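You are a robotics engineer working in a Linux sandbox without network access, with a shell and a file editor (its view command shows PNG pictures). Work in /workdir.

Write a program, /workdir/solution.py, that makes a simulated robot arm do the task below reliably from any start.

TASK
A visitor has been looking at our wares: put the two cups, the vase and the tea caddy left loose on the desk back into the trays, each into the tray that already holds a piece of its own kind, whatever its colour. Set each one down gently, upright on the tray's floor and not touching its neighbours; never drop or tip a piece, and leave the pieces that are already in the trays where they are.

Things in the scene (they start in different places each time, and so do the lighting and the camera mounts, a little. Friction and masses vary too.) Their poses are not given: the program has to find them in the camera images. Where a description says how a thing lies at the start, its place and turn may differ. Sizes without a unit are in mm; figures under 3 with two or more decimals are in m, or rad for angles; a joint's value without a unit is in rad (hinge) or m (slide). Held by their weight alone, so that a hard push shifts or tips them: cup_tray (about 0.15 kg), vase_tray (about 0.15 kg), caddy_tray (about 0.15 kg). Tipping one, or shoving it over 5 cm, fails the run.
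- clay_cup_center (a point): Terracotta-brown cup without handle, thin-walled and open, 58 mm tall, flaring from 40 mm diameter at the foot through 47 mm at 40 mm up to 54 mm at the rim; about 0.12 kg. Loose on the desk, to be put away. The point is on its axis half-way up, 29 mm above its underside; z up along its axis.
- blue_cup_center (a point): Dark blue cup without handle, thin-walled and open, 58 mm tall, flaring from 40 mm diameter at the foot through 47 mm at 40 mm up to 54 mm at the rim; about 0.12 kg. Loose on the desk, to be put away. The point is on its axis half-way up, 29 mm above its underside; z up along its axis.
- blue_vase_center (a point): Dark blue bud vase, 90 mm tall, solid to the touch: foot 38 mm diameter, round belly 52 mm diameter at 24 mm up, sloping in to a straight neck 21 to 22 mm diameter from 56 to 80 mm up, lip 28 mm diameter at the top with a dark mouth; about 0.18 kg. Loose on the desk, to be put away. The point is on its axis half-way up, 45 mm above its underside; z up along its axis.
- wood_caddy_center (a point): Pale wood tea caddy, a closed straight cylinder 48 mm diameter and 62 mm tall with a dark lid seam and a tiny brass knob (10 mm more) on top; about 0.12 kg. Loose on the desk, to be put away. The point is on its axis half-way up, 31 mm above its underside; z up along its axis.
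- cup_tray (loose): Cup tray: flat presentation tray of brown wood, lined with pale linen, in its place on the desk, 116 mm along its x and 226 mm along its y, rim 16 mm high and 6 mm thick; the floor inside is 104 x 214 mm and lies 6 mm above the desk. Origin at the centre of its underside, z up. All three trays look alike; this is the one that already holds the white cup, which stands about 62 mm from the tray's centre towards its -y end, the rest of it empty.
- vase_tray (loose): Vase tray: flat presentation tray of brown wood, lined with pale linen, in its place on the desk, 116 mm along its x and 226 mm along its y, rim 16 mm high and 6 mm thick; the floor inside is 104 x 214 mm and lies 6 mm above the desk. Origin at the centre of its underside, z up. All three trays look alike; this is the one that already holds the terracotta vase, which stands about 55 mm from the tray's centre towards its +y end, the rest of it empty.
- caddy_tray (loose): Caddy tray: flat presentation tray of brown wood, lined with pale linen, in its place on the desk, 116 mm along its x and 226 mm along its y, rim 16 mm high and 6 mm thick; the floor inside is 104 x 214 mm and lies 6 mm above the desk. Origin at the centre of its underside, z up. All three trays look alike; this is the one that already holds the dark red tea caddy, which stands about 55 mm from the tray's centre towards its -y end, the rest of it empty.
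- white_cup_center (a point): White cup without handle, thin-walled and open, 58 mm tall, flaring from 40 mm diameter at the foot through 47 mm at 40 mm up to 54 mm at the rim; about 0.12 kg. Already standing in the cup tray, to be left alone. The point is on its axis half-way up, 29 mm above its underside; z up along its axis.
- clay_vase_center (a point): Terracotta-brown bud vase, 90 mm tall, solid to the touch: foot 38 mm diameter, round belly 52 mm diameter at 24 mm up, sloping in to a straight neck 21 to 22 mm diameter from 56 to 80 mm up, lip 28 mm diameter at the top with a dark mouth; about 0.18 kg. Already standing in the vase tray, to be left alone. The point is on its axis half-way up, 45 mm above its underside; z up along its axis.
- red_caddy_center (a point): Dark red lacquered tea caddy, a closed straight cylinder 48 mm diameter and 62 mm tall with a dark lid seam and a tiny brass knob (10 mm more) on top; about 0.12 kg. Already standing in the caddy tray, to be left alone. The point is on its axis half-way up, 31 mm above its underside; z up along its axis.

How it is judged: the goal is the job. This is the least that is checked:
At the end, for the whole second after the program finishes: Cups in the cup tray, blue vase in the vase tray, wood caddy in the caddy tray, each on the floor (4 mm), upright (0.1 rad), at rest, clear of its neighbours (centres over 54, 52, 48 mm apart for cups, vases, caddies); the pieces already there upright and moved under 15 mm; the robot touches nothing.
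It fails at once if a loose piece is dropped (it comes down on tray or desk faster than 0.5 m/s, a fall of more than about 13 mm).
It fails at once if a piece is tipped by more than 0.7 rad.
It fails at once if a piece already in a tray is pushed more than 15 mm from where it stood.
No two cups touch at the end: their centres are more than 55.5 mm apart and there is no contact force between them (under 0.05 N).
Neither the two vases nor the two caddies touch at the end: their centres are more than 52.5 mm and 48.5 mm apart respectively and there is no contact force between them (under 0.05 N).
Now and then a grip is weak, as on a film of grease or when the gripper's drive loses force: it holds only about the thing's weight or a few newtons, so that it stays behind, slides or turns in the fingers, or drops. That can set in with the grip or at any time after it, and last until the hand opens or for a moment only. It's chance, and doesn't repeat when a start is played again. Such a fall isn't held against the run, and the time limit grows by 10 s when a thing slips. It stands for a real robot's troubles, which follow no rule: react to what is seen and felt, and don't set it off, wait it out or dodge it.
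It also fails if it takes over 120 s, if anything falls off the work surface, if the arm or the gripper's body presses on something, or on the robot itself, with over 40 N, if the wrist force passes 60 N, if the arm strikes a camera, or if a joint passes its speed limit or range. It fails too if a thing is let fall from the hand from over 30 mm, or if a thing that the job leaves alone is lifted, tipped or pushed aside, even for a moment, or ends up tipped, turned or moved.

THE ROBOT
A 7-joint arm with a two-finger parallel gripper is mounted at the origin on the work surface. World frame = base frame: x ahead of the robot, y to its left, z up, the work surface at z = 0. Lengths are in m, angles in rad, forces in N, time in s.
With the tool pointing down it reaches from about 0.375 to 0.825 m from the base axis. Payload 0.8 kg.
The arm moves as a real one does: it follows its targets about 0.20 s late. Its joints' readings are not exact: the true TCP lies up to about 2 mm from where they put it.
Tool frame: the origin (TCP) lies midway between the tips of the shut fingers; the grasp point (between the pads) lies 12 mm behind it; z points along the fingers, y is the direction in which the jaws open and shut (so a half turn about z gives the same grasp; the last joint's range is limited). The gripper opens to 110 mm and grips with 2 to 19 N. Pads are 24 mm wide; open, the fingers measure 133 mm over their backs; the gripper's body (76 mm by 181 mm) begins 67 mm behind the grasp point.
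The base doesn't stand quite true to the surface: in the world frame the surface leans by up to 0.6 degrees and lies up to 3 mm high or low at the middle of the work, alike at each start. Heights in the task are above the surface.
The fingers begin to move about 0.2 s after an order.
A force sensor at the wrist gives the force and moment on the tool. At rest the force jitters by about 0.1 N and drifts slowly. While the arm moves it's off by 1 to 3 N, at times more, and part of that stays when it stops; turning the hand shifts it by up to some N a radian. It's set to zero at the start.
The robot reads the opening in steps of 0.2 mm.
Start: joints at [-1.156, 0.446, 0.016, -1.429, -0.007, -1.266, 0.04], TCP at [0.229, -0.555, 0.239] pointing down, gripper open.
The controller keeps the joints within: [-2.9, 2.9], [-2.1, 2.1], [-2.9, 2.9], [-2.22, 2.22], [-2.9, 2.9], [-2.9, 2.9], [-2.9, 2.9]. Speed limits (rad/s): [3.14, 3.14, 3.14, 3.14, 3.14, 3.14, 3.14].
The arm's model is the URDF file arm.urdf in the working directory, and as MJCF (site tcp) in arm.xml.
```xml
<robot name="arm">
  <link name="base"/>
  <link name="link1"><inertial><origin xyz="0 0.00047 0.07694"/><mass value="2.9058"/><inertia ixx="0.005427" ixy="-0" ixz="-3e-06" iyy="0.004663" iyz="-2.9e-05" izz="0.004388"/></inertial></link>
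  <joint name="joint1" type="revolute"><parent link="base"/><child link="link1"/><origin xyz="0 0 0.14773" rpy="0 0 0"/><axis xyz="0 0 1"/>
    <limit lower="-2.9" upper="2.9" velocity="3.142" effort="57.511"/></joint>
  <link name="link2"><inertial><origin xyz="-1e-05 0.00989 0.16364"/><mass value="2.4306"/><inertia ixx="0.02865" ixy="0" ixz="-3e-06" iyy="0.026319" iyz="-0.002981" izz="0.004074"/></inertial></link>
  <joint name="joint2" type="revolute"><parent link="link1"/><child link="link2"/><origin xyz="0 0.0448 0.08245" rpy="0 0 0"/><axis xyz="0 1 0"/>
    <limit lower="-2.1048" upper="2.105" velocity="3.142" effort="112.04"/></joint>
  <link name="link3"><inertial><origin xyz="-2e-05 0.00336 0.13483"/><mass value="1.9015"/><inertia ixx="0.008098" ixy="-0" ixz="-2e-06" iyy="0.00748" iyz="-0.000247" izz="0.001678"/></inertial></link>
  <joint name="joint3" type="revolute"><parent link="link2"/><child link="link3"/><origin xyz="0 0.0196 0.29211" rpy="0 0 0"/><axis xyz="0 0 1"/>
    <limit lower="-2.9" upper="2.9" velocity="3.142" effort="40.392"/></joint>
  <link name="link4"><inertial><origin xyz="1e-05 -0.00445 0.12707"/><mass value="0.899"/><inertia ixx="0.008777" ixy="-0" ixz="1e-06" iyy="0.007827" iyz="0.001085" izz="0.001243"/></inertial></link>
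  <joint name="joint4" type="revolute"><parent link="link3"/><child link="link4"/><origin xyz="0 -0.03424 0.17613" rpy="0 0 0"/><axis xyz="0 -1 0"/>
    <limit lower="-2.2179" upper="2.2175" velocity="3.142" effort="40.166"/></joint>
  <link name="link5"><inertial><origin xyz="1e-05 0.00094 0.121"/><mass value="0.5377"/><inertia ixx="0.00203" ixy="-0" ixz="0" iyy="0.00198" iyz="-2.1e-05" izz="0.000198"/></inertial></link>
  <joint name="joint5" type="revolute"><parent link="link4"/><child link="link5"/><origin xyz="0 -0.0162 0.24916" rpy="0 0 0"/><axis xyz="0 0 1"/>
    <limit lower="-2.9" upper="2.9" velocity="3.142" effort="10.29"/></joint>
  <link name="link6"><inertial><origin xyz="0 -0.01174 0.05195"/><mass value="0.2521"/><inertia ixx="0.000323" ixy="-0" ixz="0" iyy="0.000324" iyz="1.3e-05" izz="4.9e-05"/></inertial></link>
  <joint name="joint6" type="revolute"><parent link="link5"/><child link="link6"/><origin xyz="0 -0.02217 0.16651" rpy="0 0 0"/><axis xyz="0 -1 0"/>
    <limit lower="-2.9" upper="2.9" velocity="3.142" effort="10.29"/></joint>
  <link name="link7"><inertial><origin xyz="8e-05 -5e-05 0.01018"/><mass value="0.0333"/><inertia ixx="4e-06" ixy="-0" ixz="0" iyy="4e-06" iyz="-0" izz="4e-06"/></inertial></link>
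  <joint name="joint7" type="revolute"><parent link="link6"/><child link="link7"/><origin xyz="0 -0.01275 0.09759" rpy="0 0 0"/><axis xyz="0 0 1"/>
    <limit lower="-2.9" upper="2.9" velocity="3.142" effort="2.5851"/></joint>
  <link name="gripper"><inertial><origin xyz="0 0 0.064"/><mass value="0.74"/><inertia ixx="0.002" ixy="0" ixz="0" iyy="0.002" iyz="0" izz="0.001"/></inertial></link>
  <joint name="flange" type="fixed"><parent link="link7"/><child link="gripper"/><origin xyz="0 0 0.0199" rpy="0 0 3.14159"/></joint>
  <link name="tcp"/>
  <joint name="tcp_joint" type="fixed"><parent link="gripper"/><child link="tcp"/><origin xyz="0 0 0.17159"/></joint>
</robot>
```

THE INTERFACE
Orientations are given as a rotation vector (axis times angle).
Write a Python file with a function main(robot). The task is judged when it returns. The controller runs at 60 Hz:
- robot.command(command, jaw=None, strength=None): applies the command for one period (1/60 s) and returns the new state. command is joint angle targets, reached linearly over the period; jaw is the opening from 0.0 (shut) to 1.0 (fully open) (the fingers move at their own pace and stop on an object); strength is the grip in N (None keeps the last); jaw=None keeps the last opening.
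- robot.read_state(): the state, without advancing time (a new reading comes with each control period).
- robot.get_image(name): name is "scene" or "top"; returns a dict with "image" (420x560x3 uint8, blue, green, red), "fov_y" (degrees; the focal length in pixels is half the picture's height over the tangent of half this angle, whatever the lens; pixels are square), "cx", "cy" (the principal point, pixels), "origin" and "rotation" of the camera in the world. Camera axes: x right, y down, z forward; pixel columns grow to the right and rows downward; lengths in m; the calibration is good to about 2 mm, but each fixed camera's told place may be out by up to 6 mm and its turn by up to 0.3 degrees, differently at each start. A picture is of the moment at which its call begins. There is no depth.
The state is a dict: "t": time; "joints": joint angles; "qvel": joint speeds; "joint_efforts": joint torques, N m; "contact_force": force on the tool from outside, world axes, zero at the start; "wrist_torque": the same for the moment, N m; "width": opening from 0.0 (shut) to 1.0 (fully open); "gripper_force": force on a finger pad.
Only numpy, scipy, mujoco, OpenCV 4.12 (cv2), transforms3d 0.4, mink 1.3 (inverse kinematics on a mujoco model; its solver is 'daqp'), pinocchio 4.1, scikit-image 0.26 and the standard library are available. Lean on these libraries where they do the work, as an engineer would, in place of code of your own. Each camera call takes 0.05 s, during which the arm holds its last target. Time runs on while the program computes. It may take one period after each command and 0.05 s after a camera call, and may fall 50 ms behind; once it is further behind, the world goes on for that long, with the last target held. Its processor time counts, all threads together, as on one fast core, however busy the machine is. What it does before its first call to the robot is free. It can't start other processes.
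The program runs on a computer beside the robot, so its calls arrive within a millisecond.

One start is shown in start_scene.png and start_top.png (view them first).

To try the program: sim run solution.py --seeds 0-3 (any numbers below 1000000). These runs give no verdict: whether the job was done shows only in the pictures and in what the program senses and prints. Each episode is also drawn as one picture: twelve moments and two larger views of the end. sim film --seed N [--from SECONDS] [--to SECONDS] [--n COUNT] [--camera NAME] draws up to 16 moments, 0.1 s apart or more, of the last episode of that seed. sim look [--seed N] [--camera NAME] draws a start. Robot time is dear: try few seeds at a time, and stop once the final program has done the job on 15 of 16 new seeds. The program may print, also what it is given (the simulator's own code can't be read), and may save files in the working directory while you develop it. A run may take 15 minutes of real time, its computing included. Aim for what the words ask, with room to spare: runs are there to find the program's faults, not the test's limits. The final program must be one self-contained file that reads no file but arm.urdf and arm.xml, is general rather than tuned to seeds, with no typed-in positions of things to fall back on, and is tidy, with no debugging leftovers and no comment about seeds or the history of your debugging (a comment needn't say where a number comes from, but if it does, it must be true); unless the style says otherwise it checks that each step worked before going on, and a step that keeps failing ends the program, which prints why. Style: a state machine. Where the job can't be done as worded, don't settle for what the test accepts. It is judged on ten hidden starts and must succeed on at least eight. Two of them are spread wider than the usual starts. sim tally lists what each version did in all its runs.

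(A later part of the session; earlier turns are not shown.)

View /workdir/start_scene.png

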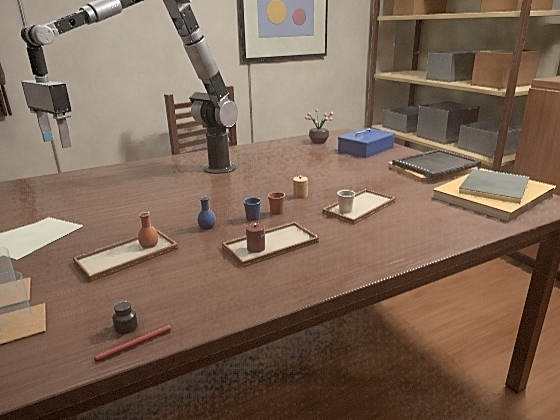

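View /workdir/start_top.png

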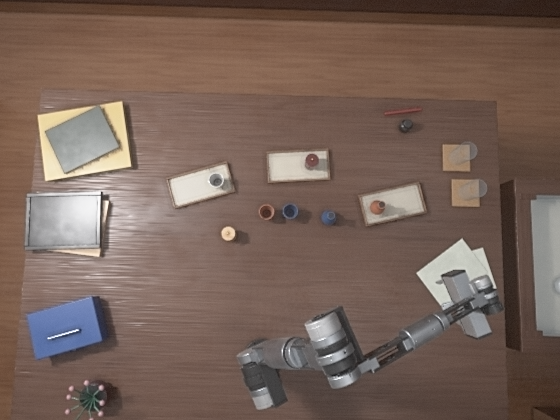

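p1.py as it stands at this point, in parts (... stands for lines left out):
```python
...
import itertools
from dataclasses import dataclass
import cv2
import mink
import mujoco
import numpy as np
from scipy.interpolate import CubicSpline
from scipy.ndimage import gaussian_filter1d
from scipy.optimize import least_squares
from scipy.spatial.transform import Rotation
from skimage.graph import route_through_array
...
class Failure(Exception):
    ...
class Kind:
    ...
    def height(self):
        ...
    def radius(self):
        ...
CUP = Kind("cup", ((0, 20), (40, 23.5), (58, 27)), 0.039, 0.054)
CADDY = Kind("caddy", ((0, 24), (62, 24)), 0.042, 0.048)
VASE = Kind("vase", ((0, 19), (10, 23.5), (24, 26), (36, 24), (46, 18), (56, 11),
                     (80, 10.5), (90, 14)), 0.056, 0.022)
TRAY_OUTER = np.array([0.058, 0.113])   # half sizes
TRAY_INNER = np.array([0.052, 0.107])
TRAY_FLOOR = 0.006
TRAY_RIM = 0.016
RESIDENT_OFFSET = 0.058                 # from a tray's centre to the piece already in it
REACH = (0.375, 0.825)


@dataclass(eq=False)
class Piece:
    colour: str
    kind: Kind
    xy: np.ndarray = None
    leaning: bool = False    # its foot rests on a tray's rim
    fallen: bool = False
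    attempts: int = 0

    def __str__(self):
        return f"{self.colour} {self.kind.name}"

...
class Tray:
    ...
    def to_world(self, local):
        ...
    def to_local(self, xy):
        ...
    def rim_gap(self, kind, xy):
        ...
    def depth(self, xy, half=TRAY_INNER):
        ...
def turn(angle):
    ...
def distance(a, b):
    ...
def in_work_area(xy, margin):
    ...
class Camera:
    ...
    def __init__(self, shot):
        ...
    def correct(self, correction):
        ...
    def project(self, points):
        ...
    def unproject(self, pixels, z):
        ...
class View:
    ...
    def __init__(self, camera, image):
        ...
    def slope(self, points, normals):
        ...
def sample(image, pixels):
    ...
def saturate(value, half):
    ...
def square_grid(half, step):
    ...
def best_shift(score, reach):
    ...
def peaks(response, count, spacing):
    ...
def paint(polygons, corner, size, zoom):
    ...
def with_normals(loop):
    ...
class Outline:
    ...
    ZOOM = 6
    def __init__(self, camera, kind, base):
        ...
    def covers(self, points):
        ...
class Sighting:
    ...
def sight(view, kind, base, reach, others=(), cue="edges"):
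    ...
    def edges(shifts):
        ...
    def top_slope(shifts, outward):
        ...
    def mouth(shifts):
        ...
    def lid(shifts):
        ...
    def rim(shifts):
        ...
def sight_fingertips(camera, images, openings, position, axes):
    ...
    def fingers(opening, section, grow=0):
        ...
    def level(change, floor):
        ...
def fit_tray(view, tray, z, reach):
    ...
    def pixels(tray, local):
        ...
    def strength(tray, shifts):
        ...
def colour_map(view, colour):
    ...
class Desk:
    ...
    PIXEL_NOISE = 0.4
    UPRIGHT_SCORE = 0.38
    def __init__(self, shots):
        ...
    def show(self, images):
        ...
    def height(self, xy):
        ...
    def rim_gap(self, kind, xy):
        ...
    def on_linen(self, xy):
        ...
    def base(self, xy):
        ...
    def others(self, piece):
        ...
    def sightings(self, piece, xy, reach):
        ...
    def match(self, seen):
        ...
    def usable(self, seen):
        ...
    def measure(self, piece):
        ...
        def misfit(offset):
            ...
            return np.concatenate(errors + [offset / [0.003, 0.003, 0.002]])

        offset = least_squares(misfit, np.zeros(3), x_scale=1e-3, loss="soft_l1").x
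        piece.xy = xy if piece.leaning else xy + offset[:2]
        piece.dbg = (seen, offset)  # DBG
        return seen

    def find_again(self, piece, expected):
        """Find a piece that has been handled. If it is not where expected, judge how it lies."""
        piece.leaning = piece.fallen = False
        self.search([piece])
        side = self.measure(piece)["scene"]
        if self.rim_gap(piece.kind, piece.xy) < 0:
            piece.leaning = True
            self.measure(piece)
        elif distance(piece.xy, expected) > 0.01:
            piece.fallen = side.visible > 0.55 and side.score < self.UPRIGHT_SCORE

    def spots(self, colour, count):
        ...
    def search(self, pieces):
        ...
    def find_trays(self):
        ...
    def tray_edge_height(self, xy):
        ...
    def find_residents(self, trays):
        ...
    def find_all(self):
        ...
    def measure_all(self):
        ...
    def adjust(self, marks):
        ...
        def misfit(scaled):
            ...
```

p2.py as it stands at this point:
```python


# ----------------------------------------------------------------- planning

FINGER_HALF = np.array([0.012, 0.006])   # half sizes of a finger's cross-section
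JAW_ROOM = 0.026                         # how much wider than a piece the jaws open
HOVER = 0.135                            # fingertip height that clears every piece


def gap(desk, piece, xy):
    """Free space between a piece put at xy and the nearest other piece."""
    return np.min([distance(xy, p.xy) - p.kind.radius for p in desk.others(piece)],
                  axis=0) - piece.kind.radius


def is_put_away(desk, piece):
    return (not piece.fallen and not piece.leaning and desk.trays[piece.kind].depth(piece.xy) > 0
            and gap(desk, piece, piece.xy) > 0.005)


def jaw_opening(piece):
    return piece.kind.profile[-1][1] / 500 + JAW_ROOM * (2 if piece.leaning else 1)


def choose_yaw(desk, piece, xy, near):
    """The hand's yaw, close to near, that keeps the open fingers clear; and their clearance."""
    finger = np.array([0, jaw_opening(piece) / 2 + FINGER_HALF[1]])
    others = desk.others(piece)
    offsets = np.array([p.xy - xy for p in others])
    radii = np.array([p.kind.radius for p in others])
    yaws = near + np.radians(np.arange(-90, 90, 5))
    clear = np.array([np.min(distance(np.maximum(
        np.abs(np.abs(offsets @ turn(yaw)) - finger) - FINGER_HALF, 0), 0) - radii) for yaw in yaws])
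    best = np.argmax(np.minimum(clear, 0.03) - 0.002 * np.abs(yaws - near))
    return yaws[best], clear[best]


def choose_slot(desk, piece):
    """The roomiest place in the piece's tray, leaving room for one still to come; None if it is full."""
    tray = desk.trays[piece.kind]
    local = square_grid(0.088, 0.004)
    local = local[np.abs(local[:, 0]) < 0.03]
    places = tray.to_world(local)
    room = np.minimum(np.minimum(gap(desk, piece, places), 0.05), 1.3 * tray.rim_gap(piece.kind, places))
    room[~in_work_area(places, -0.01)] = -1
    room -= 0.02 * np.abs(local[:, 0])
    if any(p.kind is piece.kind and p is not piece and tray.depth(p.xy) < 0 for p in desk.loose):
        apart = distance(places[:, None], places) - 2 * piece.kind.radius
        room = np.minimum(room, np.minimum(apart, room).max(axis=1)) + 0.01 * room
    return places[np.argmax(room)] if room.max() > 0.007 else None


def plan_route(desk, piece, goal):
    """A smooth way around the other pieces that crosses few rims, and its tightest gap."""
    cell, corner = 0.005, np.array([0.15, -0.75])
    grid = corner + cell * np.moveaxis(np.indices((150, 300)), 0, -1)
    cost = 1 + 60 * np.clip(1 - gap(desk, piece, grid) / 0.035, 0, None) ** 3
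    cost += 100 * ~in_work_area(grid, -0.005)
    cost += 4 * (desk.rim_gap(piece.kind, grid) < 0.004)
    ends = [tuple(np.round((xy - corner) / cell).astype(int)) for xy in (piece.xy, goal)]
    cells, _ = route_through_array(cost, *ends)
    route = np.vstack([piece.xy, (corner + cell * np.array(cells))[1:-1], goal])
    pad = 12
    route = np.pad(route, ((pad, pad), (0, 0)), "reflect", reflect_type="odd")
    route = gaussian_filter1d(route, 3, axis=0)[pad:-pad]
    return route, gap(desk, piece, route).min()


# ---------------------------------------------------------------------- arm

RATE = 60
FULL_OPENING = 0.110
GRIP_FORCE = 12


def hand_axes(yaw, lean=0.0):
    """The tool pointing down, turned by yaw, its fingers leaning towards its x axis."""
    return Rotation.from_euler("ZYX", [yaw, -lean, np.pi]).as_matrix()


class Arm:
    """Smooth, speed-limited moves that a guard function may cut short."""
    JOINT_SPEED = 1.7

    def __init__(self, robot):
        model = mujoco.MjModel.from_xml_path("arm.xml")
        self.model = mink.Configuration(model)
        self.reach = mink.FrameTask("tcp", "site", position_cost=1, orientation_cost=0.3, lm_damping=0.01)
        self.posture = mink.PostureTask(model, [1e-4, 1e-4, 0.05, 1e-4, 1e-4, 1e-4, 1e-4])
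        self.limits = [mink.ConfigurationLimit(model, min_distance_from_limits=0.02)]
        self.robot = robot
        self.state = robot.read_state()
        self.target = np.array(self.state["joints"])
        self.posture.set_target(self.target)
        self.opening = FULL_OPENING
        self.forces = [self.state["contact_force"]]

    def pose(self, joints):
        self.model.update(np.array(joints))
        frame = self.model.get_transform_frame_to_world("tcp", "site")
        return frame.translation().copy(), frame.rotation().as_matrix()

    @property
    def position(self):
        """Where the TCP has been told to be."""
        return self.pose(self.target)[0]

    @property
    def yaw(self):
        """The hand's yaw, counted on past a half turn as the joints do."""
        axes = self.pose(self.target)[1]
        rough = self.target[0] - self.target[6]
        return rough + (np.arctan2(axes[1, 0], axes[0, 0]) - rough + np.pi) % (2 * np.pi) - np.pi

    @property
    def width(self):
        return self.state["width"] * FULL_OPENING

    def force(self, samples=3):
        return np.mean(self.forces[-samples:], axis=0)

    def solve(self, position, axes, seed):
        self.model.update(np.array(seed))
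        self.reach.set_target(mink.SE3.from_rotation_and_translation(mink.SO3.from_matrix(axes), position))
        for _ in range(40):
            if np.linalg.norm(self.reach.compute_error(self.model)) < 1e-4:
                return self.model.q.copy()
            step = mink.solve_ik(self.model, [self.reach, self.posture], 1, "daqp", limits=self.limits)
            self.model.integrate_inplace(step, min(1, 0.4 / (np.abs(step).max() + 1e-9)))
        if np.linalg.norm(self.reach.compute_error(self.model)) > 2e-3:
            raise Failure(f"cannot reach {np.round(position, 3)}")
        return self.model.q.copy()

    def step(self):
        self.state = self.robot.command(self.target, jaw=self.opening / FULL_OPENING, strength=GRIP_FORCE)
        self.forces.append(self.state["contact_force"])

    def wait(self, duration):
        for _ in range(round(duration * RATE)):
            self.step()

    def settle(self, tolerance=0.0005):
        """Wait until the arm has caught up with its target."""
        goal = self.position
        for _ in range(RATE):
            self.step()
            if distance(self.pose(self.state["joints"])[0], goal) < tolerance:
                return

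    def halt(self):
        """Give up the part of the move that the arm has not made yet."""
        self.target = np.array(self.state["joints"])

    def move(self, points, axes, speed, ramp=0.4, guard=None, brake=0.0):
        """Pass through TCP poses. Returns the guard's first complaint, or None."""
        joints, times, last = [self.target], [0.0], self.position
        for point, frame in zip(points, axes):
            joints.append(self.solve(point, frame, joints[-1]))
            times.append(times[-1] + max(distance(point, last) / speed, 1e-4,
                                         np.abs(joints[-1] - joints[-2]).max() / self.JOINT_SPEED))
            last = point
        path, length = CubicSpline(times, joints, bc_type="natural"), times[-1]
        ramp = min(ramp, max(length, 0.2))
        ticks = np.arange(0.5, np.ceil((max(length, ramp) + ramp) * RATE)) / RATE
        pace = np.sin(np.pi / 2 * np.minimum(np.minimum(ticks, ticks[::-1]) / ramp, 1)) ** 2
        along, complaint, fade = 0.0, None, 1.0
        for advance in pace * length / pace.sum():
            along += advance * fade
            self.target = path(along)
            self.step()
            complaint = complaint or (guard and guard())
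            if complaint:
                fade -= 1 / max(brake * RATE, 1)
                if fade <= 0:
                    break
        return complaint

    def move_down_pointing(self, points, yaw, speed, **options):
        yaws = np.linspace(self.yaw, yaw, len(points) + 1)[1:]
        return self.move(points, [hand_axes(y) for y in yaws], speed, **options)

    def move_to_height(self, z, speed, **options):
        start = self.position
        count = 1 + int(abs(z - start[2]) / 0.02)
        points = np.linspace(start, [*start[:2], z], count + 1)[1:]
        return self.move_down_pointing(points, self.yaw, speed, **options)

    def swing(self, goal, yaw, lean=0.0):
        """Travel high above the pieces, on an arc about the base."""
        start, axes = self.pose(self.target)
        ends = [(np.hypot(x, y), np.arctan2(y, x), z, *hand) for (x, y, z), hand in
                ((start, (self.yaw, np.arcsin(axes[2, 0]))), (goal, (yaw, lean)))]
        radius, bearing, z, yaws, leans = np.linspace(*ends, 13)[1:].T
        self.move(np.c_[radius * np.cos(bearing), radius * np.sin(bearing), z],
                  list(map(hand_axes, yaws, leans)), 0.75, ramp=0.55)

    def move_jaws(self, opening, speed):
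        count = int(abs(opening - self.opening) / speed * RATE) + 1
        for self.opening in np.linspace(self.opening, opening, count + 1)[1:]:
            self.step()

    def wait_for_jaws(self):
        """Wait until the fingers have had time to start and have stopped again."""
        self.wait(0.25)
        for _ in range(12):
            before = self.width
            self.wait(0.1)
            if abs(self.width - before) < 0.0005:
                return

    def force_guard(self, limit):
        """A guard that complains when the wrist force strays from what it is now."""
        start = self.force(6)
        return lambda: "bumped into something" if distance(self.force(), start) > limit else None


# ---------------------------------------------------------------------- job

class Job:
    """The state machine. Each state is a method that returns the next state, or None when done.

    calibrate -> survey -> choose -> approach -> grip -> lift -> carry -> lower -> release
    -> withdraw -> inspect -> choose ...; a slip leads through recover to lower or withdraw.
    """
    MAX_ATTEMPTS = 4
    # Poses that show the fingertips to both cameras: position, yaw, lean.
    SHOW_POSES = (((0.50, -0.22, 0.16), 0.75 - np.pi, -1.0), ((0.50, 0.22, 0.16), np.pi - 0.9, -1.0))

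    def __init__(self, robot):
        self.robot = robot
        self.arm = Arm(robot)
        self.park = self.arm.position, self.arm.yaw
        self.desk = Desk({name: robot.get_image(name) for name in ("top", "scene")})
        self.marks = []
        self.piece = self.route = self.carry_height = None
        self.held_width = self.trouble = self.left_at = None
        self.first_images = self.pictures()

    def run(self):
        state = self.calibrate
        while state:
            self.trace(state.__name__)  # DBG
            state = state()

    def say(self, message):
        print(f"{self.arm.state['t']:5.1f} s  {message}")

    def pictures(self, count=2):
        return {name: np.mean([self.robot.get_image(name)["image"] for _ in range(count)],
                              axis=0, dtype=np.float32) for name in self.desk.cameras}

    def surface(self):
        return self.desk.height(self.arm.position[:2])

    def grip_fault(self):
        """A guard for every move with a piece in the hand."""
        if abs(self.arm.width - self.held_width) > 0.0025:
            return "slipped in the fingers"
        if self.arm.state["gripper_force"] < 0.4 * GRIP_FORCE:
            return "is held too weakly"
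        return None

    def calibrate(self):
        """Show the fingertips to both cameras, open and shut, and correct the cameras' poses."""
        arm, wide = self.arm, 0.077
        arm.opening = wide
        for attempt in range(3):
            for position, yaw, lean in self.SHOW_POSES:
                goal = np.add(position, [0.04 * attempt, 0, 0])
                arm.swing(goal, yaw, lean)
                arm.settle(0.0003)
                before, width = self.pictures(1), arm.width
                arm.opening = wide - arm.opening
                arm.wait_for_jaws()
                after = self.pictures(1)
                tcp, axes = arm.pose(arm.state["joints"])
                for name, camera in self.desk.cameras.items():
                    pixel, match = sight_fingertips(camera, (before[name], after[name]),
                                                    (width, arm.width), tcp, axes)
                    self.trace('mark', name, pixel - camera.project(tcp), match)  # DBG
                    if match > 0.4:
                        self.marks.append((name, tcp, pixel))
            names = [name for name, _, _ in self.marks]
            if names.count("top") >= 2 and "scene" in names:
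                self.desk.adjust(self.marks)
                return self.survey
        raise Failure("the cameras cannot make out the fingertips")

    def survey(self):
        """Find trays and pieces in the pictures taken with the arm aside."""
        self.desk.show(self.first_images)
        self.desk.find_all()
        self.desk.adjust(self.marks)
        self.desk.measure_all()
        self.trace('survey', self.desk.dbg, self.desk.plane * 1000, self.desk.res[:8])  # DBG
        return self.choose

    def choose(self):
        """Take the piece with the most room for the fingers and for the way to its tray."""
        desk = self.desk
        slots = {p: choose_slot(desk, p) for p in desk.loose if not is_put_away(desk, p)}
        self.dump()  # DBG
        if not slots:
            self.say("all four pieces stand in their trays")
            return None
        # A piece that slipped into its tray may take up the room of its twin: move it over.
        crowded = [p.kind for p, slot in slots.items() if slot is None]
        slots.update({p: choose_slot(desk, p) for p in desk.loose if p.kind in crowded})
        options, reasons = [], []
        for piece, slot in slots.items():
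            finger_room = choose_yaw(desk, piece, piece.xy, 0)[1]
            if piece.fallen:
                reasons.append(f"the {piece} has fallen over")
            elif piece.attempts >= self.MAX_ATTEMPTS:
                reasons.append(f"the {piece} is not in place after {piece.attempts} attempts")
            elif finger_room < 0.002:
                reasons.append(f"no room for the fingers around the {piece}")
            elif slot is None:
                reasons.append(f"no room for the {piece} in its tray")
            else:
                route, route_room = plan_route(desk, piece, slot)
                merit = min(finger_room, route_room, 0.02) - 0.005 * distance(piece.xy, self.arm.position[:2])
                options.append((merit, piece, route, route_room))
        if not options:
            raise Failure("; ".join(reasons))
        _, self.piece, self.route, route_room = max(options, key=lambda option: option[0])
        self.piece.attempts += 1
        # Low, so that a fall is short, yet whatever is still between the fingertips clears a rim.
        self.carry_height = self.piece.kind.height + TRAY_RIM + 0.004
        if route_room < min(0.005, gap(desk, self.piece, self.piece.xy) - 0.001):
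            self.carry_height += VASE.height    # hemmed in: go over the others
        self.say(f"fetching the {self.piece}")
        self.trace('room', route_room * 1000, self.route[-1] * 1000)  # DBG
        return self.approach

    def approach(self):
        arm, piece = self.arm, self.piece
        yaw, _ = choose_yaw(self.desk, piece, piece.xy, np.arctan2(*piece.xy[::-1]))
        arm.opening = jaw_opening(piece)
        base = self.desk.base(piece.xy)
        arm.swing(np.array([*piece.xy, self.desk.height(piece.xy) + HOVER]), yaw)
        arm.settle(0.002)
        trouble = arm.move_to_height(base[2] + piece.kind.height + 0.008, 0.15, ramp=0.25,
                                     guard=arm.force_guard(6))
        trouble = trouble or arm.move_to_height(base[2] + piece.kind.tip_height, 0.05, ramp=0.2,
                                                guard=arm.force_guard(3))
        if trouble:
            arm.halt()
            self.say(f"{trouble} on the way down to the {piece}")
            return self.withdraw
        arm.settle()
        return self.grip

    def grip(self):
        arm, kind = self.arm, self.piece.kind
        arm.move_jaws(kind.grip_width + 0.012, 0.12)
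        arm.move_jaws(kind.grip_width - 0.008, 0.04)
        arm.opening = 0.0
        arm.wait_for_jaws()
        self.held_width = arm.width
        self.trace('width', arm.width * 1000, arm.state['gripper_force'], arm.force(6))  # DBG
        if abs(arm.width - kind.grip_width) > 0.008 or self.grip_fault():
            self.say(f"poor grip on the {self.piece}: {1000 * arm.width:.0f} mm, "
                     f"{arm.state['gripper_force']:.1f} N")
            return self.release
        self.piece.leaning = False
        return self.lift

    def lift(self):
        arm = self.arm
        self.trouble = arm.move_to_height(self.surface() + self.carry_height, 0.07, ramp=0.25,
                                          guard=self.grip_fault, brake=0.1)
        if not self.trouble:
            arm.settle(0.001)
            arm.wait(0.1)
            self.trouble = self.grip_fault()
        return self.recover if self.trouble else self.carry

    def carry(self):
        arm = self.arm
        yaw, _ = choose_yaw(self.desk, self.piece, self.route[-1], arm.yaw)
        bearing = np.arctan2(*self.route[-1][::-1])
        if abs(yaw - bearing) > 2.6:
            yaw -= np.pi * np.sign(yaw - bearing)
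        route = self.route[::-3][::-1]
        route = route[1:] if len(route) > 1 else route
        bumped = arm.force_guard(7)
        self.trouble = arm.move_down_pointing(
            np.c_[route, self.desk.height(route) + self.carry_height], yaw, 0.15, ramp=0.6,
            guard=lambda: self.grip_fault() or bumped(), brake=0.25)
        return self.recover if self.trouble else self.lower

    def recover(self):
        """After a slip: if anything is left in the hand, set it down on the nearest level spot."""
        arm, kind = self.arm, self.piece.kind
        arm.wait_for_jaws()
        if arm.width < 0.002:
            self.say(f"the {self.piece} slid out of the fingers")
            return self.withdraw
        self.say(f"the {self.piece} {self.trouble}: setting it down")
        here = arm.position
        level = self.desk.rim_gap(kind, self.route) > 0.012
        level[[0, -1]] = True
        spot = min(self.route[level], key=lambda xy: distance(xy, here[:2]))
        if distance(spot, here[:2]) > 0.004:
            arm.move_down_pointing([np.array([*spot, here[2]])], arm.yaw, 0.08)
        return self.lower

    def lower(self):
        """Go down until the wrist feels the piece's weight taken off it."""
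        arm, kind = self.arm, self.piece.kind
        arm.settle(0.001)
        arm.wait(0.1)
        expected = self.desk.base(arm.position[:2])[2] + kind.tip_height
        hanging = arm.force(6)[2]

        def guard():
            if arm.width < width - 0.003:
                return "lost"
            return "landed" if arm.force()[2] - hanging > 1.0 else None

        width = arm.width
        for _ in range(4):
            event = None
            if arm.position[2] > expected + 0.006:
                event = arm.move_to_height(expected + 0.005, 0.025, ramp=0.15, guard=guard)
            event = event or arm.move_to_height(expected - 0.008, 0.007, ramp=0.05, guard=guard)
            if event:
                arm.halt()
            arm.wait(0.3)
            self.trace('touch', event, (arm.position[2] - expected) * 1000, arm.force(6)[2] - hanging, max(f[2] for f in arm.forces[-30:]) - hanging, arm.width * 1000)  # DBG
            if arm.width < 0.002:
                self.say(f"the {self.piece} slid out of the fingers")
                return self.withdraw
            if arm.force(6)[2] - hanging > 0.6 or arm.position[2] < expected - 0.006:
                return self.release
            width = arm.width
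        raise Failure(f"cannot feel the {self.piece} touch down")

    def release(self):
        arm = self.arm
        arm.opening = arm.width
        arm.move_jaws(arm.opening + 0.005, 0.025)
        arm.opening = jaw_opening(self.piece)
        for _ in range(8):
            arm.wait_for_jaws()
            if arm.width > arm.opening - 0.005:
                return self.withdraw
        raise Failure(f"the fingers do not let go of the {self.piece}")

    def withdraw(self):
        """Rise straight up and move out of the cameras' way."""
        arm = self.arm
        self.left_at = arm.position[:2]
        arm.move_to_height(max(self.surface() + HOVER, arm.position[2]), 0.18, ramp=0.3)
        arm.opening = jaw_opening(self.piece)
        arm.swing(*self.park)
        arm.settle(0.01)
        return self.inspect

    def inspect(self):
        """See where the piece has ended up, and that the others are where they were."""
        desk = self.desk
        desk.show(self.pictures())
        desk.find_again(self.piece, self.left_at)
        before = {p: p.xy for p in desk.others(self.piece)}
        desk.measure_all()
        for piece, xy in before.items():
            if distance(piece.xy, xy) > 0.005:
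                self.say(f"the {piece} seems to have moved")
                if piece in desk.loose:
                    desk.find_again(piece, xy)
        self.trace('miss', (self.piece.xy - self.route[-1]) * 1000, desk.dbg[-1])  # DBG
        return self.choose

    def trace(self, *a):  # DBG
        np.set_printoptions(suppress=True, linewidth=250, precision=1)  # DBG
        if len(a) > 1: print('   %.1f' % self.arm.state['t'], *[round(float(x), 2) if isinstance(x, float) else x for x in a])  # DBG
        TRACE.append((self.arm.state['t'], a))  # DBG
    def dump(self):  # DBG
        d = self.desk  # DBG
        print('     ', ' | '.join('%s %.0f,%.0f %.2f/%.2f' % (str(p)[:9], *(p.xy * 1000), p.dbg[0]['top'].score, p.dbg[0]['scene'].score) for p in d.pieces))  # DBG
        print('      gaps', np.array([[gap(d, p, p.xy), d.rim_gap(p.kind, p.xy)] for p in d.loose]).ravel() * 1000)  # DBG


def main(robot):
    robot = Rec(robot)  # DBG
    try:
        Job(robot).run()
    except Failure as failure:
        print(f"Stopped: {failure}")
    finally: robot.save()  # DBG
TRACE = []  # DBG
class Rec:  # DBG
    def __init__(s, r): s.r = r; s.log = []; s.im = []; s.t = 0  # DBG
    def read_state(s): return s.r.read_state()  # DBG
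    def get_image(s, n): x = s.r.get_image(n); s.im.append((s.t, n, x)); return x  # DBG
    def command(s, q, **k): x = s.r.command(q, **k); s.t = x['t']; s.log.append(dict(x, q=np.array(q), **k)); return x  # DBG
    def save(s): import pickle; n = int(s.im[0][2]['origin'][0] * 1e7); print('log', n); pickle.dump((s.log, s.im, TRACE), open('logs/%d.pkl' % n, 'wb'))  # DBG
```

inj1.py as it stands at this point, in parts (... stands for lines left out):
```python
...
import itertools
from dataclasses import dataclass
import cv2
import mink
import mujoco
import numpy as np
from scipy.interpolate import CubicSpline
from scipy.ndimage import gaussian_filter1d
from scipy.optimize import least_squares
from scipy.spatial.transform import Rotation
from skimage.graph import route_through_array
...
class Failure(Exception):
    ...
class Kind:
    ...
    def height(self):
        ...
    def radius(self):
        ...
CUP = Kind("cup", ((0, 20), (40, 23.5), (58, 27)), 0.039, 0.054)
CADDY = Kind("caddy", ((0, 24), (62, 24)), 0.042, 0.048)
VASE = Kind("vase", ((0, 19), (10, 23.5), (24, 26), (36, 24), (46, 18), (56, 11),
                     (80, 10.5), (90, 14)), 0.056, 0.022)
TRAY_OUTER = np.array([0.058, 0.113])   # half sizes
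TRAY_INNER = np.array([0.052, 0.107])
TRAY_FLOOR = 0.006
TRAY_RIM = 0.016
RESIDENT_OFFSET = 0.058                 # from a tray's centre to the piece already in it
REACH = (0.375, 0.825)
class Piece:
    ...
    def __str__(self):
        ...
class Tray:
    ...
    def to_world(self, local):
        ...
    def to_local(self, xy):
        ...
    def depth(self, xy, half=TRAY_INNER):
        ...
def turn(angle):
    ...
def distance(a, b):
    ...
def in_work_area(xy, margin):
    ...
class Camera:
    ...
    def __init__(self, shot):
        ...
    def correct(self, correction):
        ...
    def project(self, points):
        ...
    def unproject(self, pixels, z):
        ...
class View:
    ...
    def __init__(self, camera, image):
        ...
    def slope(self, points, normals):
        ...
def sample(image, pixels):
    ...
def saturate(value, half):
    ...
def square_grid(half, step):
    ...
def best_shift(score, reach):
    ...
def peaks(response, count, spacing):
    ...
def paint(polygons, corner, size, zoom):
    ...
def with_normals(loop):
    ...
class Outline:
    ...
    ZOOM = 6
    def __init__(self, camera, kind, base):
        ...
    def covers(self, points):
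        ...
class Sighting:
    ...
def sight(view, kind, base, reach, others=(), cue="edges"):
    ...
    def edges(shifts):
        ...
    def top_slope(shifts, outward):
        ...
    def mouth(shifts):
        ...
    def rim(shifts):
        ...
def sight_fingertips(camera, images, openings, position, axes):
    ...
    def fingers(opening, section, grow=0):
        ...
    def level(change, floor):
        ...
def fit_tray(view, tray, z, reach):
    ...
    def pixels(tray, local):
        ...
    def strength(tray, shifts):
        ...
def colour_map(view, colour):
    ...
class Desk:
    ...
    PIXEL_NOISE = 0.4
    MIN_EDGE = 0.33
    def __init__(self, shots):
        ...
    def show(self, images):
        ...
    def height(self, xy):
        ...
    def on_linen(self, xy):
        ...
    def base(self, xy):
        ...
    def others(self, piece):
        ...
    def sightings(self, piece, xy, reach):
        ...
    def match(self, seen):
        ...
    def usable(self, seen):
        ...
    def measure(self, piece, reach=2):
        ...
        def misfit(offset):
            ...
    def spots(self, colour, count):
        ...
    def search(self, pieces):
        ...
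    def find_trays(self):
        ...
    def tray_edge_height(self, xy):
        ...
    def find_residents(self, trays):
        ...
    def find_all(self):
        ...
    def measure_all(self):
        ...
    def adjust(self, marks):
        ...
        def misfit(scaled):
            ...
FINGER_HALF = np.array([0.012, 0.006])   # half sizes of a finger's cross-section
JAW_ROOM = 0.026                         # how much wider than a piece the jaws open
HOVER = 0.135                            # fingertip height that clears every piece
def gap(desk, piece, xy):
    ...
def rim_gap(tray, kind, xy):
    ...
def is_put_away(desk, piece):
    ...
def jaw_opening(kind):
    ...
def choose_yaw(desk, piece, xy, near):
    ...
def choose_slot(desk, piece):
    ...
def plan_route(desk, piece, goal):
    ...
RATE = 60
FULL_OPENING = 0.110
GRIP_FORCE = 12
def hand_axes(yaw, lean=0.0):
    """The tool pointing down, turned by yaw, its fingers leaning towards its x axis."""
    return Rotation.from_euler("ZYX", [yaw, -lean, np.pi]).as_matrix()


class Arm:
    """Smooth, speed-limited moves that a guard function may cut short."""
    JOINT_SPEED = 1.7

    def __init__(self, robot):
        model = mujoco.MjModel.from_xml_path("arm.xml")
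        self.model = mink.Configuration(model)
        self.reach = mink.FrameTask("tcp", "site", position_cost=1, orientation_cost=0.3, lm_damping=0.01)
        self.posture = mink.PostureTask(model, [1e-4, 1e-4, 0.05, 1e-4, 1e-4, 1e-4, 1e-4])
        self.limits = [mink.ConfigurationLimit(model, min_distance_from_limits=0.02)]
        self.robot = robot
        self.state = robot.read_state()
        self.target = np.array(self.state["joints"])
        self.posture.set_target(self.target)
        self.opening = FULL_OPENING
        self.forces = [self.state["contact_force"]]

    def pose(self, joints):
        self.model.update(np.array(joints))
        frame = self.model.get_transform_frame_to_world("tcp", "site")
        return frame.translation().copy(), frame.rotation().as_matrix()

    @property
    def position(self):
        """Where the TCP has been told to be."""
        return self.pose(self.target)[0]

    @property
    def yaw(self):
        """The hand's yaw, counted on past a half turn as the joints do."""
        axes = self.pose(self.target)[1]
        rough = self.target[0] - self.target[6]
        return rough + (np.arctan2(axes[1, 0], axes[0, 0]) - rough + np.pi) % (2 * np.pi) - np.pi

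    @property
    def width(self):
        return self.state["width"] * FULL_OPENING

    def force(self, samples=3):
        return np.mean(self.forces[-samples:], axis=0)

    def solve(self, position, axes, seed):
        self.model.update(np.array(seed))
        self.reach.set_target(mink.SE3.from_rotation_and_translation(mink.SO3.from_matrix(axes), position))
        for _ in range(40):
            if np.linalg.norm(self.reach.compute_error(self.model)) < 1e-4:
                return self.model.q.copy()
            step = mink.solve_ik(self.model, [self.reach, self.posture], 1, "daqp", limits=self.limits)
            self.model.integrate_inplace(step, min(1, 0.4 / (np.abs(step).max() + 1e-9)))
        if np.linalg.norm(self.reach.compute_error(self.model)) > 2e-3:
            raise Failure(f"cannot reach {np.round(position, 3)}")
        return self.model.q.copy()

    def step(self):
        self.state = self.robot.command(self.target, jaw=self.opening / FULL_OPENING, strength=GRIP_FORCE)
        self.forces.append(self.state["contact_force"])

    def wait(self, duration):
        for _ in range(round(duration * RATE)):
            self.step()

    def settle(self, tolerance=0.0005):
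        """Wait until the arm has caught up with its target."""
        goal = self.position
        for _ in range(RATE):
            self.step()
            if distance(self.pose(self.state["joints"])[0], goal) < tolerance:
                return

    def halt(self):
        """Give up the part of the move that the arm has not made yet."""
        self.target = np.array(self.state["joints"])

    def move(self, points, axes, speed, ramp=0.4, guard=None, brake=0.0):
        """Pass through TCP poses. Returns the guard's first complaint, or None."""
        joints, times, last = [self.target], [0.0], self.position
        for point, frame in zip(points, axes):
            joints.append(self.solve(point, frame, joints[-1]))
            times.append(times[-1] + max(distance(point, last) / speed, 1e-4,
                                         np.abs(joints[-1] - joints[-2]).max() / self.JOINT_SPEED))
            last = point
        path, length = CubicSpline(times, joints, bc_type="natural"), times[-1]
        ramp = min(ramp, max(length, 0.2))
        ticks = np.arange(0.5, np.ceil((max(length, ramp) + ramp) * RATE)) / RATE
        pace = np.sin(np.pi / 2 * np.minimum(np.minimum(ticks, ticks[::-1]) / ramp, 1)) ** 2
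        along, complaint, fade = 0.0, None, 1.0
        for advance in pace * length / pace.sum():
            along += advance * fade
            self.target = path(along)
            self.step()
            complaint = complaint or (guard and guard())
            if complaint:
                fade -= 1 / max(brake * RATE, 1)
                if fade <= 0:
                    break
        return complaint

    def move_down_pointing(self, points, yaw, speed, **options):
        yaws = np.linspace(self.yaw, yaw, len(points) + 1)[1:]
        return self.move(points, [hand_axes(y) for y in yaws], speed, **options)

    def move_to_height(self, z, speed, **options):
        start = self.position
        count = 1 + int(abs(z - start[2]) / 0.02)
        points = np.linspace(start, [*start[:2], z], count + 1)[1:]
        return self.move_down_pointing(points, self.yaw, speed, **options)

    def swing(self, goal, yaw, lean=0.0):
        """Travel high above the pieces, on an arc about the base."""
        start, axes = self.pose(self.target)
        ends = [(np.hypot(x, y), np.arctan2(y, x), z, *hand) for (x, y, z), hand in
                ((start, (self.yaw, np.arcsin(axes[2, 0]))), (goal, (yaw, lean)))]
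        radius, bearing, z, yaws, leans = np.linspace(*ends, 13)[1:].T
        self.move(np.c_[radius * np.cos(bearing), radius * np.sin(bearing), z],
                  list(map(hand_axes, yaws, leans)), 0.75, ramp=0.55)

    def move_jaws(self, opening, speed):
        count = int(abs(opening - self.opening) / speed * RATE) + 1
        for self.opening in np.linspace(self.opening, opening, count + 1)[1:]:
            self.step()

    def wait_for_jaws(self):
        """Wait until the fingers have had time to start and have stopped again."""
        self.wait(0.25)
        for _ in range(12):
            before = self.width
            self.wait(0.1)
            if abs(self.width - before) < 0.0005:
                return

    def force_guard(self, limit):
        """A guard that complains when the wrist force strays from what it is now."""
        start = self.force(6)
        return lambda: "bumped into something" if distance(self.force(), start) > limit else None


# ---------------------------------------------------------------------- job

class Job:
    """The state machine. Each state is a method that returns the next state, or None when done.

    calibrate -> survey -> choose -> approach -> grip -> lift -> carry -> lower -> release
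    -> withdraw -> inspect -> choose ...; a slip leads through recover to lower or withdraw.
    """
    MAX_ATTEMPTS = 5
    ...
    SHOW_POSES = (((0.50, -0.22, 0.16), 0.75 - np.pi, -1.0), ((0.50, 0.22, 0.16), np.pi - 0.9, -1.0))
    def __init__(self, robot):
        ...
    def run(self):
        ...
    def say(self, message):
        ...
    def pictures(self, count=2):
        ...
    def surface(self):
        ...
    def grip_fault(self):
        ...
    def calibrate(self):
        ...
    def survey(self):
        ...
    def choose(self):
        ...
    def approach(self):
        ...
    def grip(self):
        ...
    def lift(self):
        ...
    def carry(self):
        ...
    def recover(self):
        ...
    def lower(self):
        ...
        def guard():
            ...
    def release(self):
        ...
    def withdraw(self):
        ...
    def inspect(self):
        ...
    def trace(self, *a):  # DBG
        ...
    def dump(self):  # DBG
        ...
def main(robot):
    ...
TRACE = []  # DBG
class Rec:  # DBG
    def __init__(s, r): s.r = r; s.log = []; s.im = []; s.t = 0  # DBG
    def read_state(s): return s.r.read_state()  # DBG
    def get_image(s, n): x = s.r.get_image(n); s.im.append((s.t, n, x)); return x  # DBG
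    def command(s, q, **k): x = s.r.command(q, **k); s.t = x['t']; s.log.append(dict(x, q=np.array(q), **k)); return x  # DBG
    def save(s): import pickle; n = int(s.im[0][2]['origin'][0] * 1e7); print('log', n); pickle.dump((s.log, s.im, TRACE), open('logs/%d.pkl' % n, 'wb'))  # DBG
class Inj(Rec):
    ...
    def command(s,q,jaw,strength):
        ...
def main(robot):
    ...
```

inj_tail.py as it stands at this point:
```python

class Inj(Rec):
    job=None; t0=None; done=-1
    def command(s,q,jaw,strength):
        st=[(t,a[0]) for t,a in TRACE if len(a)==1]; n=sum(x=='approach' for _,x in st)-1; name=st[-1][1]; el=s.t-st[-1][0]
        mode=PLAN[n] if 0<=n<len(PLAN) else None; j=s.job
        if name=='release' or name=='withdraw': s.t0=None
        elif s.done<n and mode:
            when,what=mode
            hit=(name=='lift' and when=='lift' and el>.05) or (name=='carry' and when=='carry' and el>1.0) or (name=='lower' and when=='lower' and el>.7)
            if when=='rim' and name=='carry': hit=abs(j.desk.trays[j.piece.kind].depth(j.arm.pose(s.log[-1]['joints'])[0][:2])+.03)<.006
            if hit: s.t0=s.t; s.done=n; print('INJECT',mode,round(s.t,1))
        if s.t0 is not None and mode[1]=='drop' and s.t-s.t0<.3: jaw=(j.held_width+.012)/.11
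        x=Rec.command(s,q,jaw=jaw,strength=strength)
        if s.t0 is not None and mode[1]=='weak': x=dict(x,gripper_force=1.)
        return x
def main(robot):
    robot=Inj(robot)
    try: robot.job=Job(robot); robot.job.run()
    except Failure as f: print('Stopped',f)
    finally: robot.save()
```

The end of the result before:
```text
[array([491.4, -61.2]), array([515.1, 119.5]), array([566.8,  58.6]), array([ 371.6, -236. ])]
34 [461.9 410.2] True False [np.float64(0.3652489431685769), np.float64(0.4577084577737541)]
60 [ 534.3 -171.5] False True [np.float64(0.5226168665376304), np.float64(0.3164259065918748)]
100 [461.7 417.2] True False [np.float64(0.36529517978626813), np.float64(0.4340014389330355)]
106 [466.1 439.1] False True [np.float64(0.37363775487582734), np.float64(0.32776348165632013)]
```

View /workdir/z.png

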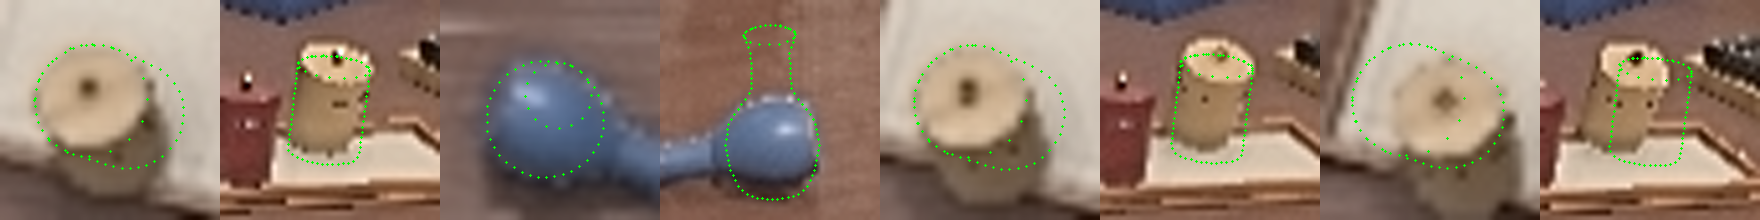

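```bash
cd /workdir; python - <<'E'
s=open('p1.py').read()
i=s.index("    def find_again(self"); j=s.index("    def spots")
s=s[:i]+'''    def find_again(self, piece, set_down_at=None):
        """Find a piece that has been moved. Unless it is where it was set down, judge how it lies."""
        piece.leaning = piece.fallen = False
        self.search([piece])
        side = self.measure(piece)["scene"]
        if set_down_at is not None and distance(piece.xy, set_down_at) < 0.009:
            return
        if self.rim_gap(piece.kind, piece.xy) < 0.015:
            piece.leaning = True
            self.measure(piece)
        else:
            piece.fallen = side.visible > 0.55 and side.score < self.UPRIGHT_SCORE

'''+s[j:]
s=s.replace("# its foot rests on a tray's rim","# its foot may rest on a tray's rim")
open('p1.py','w').write(s)
s=open('p2.py').read()
s=s.replace("        self.left_at = arm.position[:2]\n","").replace("self.left_at","self.set_down_at").replace("desk.find_again(piece, xy)","desk.find_again(piece)")
s=s.replace('''        self.piece.attempts += 1
''','''        self.piece.attempts += 1
        self.set_down_at = None
''').replace('''expected - 0.006:
                return self.release''','''expected - 0.006:
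                self.set_down_at = arm.position[:2]
                return self.release''').replace("MAX_ATTEMPTS = 4","MAX_ATTEMPTS = 5")
open('p2.py','w').write(s)
s=open('inj_tail.py').read()
s=s.replace("mode=PLAN[n] if 0<=n<len(PLAN) else None; j=s.job","j=s.job; mode=PLAN.get(str(j.piece)) if j.piece and j.piece.attempts==1 else None")
s=s.replace("+.03)<.006","+(.03 if what=='weak' else .035))<.006")
open('inj_tail.py','w').write(s)
E
cat p1.py p2.py > dev.py
(cat dev.py inj_tail.py; echo "PLAN={'wood caddy':('rim','weak'),'clay cup':('carry','drop'),'blue cup':('lower','drop')}") > inj1.py
(cat dev.py inj_tail.py; echo "PLAN={'wood caddy':('carry','drop'),'blue vase':('carry','weak'),'blue cup':('lift','drop')}") > inj2.py
(sim run inj1.py --seeds 126; sim run inj2.py --seeds 137) > r2.txt;  grep -v -e mark -e room -e survey r2.txt | cut -c1-230
```

```text
seed 126: ran (82.38 s, 1.04 s of it while the program computed)
  peaks (forces smoothed over 0.04 s; joint_speed as a share of its limit): {'wrist_N': 2.3, 'joint_speed': 0.54}
  printed:
          clay cup 491,-61 0.76/0.49 | blue cup 515,119 0.76/0.60 | blue vase 567,59 0.52/0.54 | wood cadd 372,-236 0.54/0.43 | white cup 710,3 0.62/0.42 | clay vase 548,-383 0.51/0.49 | red caddy 473,326 0.52/0.49
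          gaps [ 88.6 144.9  26.9  62.5  26.9  30.8 160.9 122.4]
      7.3 s  fetching the blue cup
       12.5 width 53.07 12.0 [-0.   0.2  0.2]
    INJECT ('lower', 'drop') 16.5
       17.0 touch landed 24.93 1.74 2.24 64.47
       20.2 miss [ 9.  -5.8] ('blue', [0.36, 0.06, 0.04, 0.04], [0.85, 0.24, 0.28, 0.31])
          clay cup 491,-61 0.74/0.49 | blue cup 677,58 0.76/0.59 | blue vase 567,58 0.51/0.56 | wood cadd 372,-236 0.55/0.43 | white cup 711,3 0.62/0.50 | clay vase 548,-383 0.52/0.49 | red caddy 474,327 0.53/0.50
          gaps [ 87.8 144.5  10.   21.5  57.3  30.6 161.2 121.7]
     20.2 s  fetching the wood caddy
       24.6 width 47.89 12.0 [-0.1 -0.1  0.6]
    INJECT ('rim', 'weak') 30.6
     31.2 s  the wood caddy is held too weakly: setting it down
       34.7 touch landed 0.78 2.52 3.13 47.89
       38.5 miss [-17.9  -3.8] ('wood', [0.21, 0.08, 0.08], [0.59, 0.44, 0.34])
          clay cup 491,-61 0.74/0.49 | blue cup 678,57 0.76/0.59 | blue vase 567,58 0.51/0.56 | wood cadd 469,414 0.40/0.49 | white cup 711,3 0.62/0.50 | clay vase 548,-383 0.52/0.49 | red caddy 474,327 0.52/0.51
          gaps [ 87.9 144.7   9.5  21.7  57.9  30.8  39.4  12.3]
     38.5 s  fetching the clay cup
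       43.2 width 53.28 12.0 [-0.3 -0.1  0.3]
    INJECT ('carry', 'drop') 45.4
     46.6 s  the clay cup slid out of the fingers
       48.9 miss [-193.2  -66.3] ('clay', [0.37, 0.13, 0.11, 0.1], [0.85, 0.31, 0.24, 0.35])
          clay cup 480,67 0.79/0.50 | blue cup 678,57 0.76/0.59 | blue vase 567,58 0.51/0.59 | wood cadd 469,414 0.40/0.48 | white cup 711,3 0.62/0.49 | clay vase 548,-383 0.52/0.49 | red caddy 474,326 0.53/0.49
          gaps [ 34.9 112.9   9.4  21.9  34.9  30.5  40.   12.3]
     48.9 s  fetching the clay cup
       53.8 width 53.28 12.0 [ 0.2 -0.1  0. ]
       60.3 touch landed -0.07 2.65 2.77 53.28
       63.8 miss [-0.7  1.9] ('clay', [0.43, 0.12, 0.1, 0.1], [0.79, 0.31, 0.24, 0.35])
          clay cup 672,135 0.74/0.55 | blue cup 678,57 0.76/0.59 | blue vase 567,58 0.51/0.56 | wood cadd 469,414 0.40/0.49 | white cup 711,4 0.62/0.50 | clay vase 548,-383 0.52/0.49 | red caddy 474,327 0.52/0.51
          gaps [24.1 17.2  9.1 22.1 58.  30.5 39.4 13.2]
     63.8 s  fetching the blue vase
       68.8 width 21.35 11.62 [ 0.1 -0.1  0.1]
       78.1 touch landed -0.67 2.24 2.42 21.35
       80.8 miss [-1.6 -1. ] ('blue', [0.35, 0.06, 0.04, 0.04], [0.72, 0.23, 0.3, 0.35])
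          clay cup 672,135 0.74/0.55 | blue cup 677,57 0.76/0.61 | blue vase 567,-471 0.55/0.59 | wood cadd 469,414 0.40/0.49 | white cup 711,3 0.62/0.49 | clay vase 548,-383 0.52/0.49 | red caddy 474,327 0.53/0.51
          gaps [24.4 17.3  9.2 21.6 37.6 25.6 39.5 12.1]
     80.8 s  all four pieces stand in their trays
    log 2922541
seed 126 drawn, picture: /workdir/pics/film_32_126.png
1 run
seed 137: ran (105.63 s, 1.28 s of it while the program computed)
  peaks (forces smoothed over 0.04 s; joint_speed as a share of its limit): {'wrist_N': 11.41, 'joint_speed': 0.54}
  printed:
          clay cup 455,-125 0.73/0.53 | blue cup 568,28 0.71/0.58 | blue vase 487,78 0.51/0.58 | wood cadd 542,-55 0.53/0.51 | white cup 702,-75 0.57/0.46 | clay vase 521,-394 0.53/0.51 | red caddy 578,194 0.51/0.57
          gaps [ 61.1 165.5  35.5  41.   42.7  33.4  35.5  70.3]
      7.3 s  fetching the blue vase
       12.3 width 21.35 11.58 [-0.5  0.1  0.8]
    INJECT ('carry', 'weak') 14.7
     15.3 s  the blue vase is held too weakly: setting it down
       18.8 touch landed -0.23 7.14 7.25 21.35
       21.9 miss [-87.9 478.1] ('blue', [0.33, 0.06, 0.05, 0.05], [0.71, 0.22, 0.27, 0.33])
          clay cup 455,-125 0.73/0.53 | blue cup 568,28 0.70/0.64 | blue vase 425,-30 0.54/0.59 | wood cadd 543,-55 0.53/0.56 | white cup 702,-75 0.57/0.45 | clay vase 521,-394 0.53/0.51 | red caddy 578,194 0.51/0.57
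          gaps [ 46.5 165.6  35.4  41.2  46.5 157.5  35.4  70.2]
     21.9 s  fetching the clay cup
       26.6 width 51.83 12.0 [-0.3 -0.1  0.6]
       35.0 touch landed 0.19 3.16 3.27 51.83
       38.4 miss [ 0.2 -0.5] ('clay', [0.39, 0.12, 0.11, 0.11], [0.81, 0.33, 0.23, 0.24])
          clay cup 702,59 0.76/0.55 | blue cup 568,28 0.70/0.64 | blue vase 425,-30 0.54/0.59 | wood cadd 542,-55 0.53/0.56 | white cup 702,-75 0.57/0.45 | clay vase 521,-394 0.53/0.51 | red caddy 578,194 0.51/0.57
          gaps [ 79.7  14.5  35.6  41.3  69.9 157.3  35.6  70.4]
     38.4 s  fetching the blue vase
       43.2 width 21.35 11.5 [-0.3  0.6 -0.9]
       52.3 touch landed -1.66 2.54 2.64 21.35
       54.9 miss [-4.4 -0.2] ('blue', [0.35, 0.06, 0.05, 0.05], [0.72, 0.23, 0.27, 0.33])
          clay cup 702,59 0.76/0.55 | blue cup 567,28 0.71/0.64 | blue vase 508,-509 0.54/0.60 | wood cadd 543,-55 0.53/0.51 | white cup 702,-75 0.57/0.45 | clay vase 521,-394 0.53/0.51 | red caddy 578,194 0.51/0.57
          gaps [79.7 14.6 35.4 41.5 63.2 23.1 35.4 70.2]
     54.9 s  fetching the wood caddy
       59.7 width 47.89 12.0 [-0.6 -0.1  0.1]
    INJECT ('carry', 'drop') 61.9
     63.1 s  the wood caddy slid out of the fingers
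       65.3 miss [ -87.1 -215.8] ('wood', [0.28, 0.07, 0.07], [0.69, 0.42, 0.35])
          clay cup 702,59 0.76/0.55 | blue cup 568,28 0.70/0.66 | blue vase 508,-509 0.54/0.60 | wood cadd 464,60 0.58/0.48 | white cup 702,-75 0.57/0.45 | clay vase 521,-394 0.53/0.51 | red caddy 578,194 0.51/0.56
          gaps [79.5 14.4 57.5 41.2 63.2 23.  57.5 62.6]
     65.3 s  fetching the wood caddy
       70.2 width 47.89 12.0 [-0.5  0.1  0.4]
       76.4 touch landed 0.51 3.05 3.18 47.89
       80.0 miss [-0.6  1. ] ('wood', [0.24, 0.08, 0.06, 0.03], [0.59, 0.42, 0.35, 0.43])
          clay cup 702,59 0.76/0.55 | blue cup 567,28 0.71/0.64 | blue vase 508,-508 0.54/0.60 | wood cadd 551,277 0.40/0.49 | white cup 702,-75 0.57/0.45 | clay vase 521,-394 0.53/0.51 | red caddy 578,194 0.51/0.56
          gaps [79.6 14.5 84.3 41.4 63.1 22.9 39.3 27.9]
     80.0 s  fetching the blue cup
       84.9 width 51.83 12.0 [-0.7 -0.1  0.3]
    INJECT ('lift', 'drop') 85.0
     85.7 s  the blue cup is held too weakly: setting it down
       86.7 touch landed 12.24 9.9 14.73 51.83
       90.0 miss [-104.4   34.3] ('blue', [0.37, 0.06, 0.05, 0.05], [0.81, 0.21, 0.23, 0.32])
          clay cup 702,59 0.76/0.55 | blue cup 571,27 0.68/0.64 | blue vase 508,-508 0.54/0.60 | wood cadd 551,277 0.40/0.49 | white cup 702,-75 0.57/0.45 | clay vase 521,-394 0.53/0.51 | red caddy 578,194 0.51/0.56
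          gaps [79.5 14.4 81.2 38.  63.2 23.1 39.4 28. ]
     90.0 s  fetching the blue cup
       94.9 width 51.83 12.0 [-0.8  0.   0.3]
       100.6 touch landed -0.16 2.72 2.8 51.83
       104.0 miss [ 0.2 -2.9] ('blue', [0.35, 0.06, 0.05, 0.05], [0.88, 0.21, 0.24, 0.32])
          clay cup 702,59 0.76/0.56 | blue cup 676,-10 0.79/0.64 | blue vase 508,-508 0.54/0.60 | wood cadd 550,277 0.40/0.49 | white cup 702,-74 0.58/0.48 | clay vase 521,-394 0.53/0.51 | red caddy 578,194 0.51/0.56
          gaps [19.7 14.1 15.8 15.  63.  23.1 39.5 27.8]
    104.0 s  all four pieces stand in their trays
    log 2802979
seed 137 drawn, picture: /workdir/pics/film_33_137.png
1 run
```

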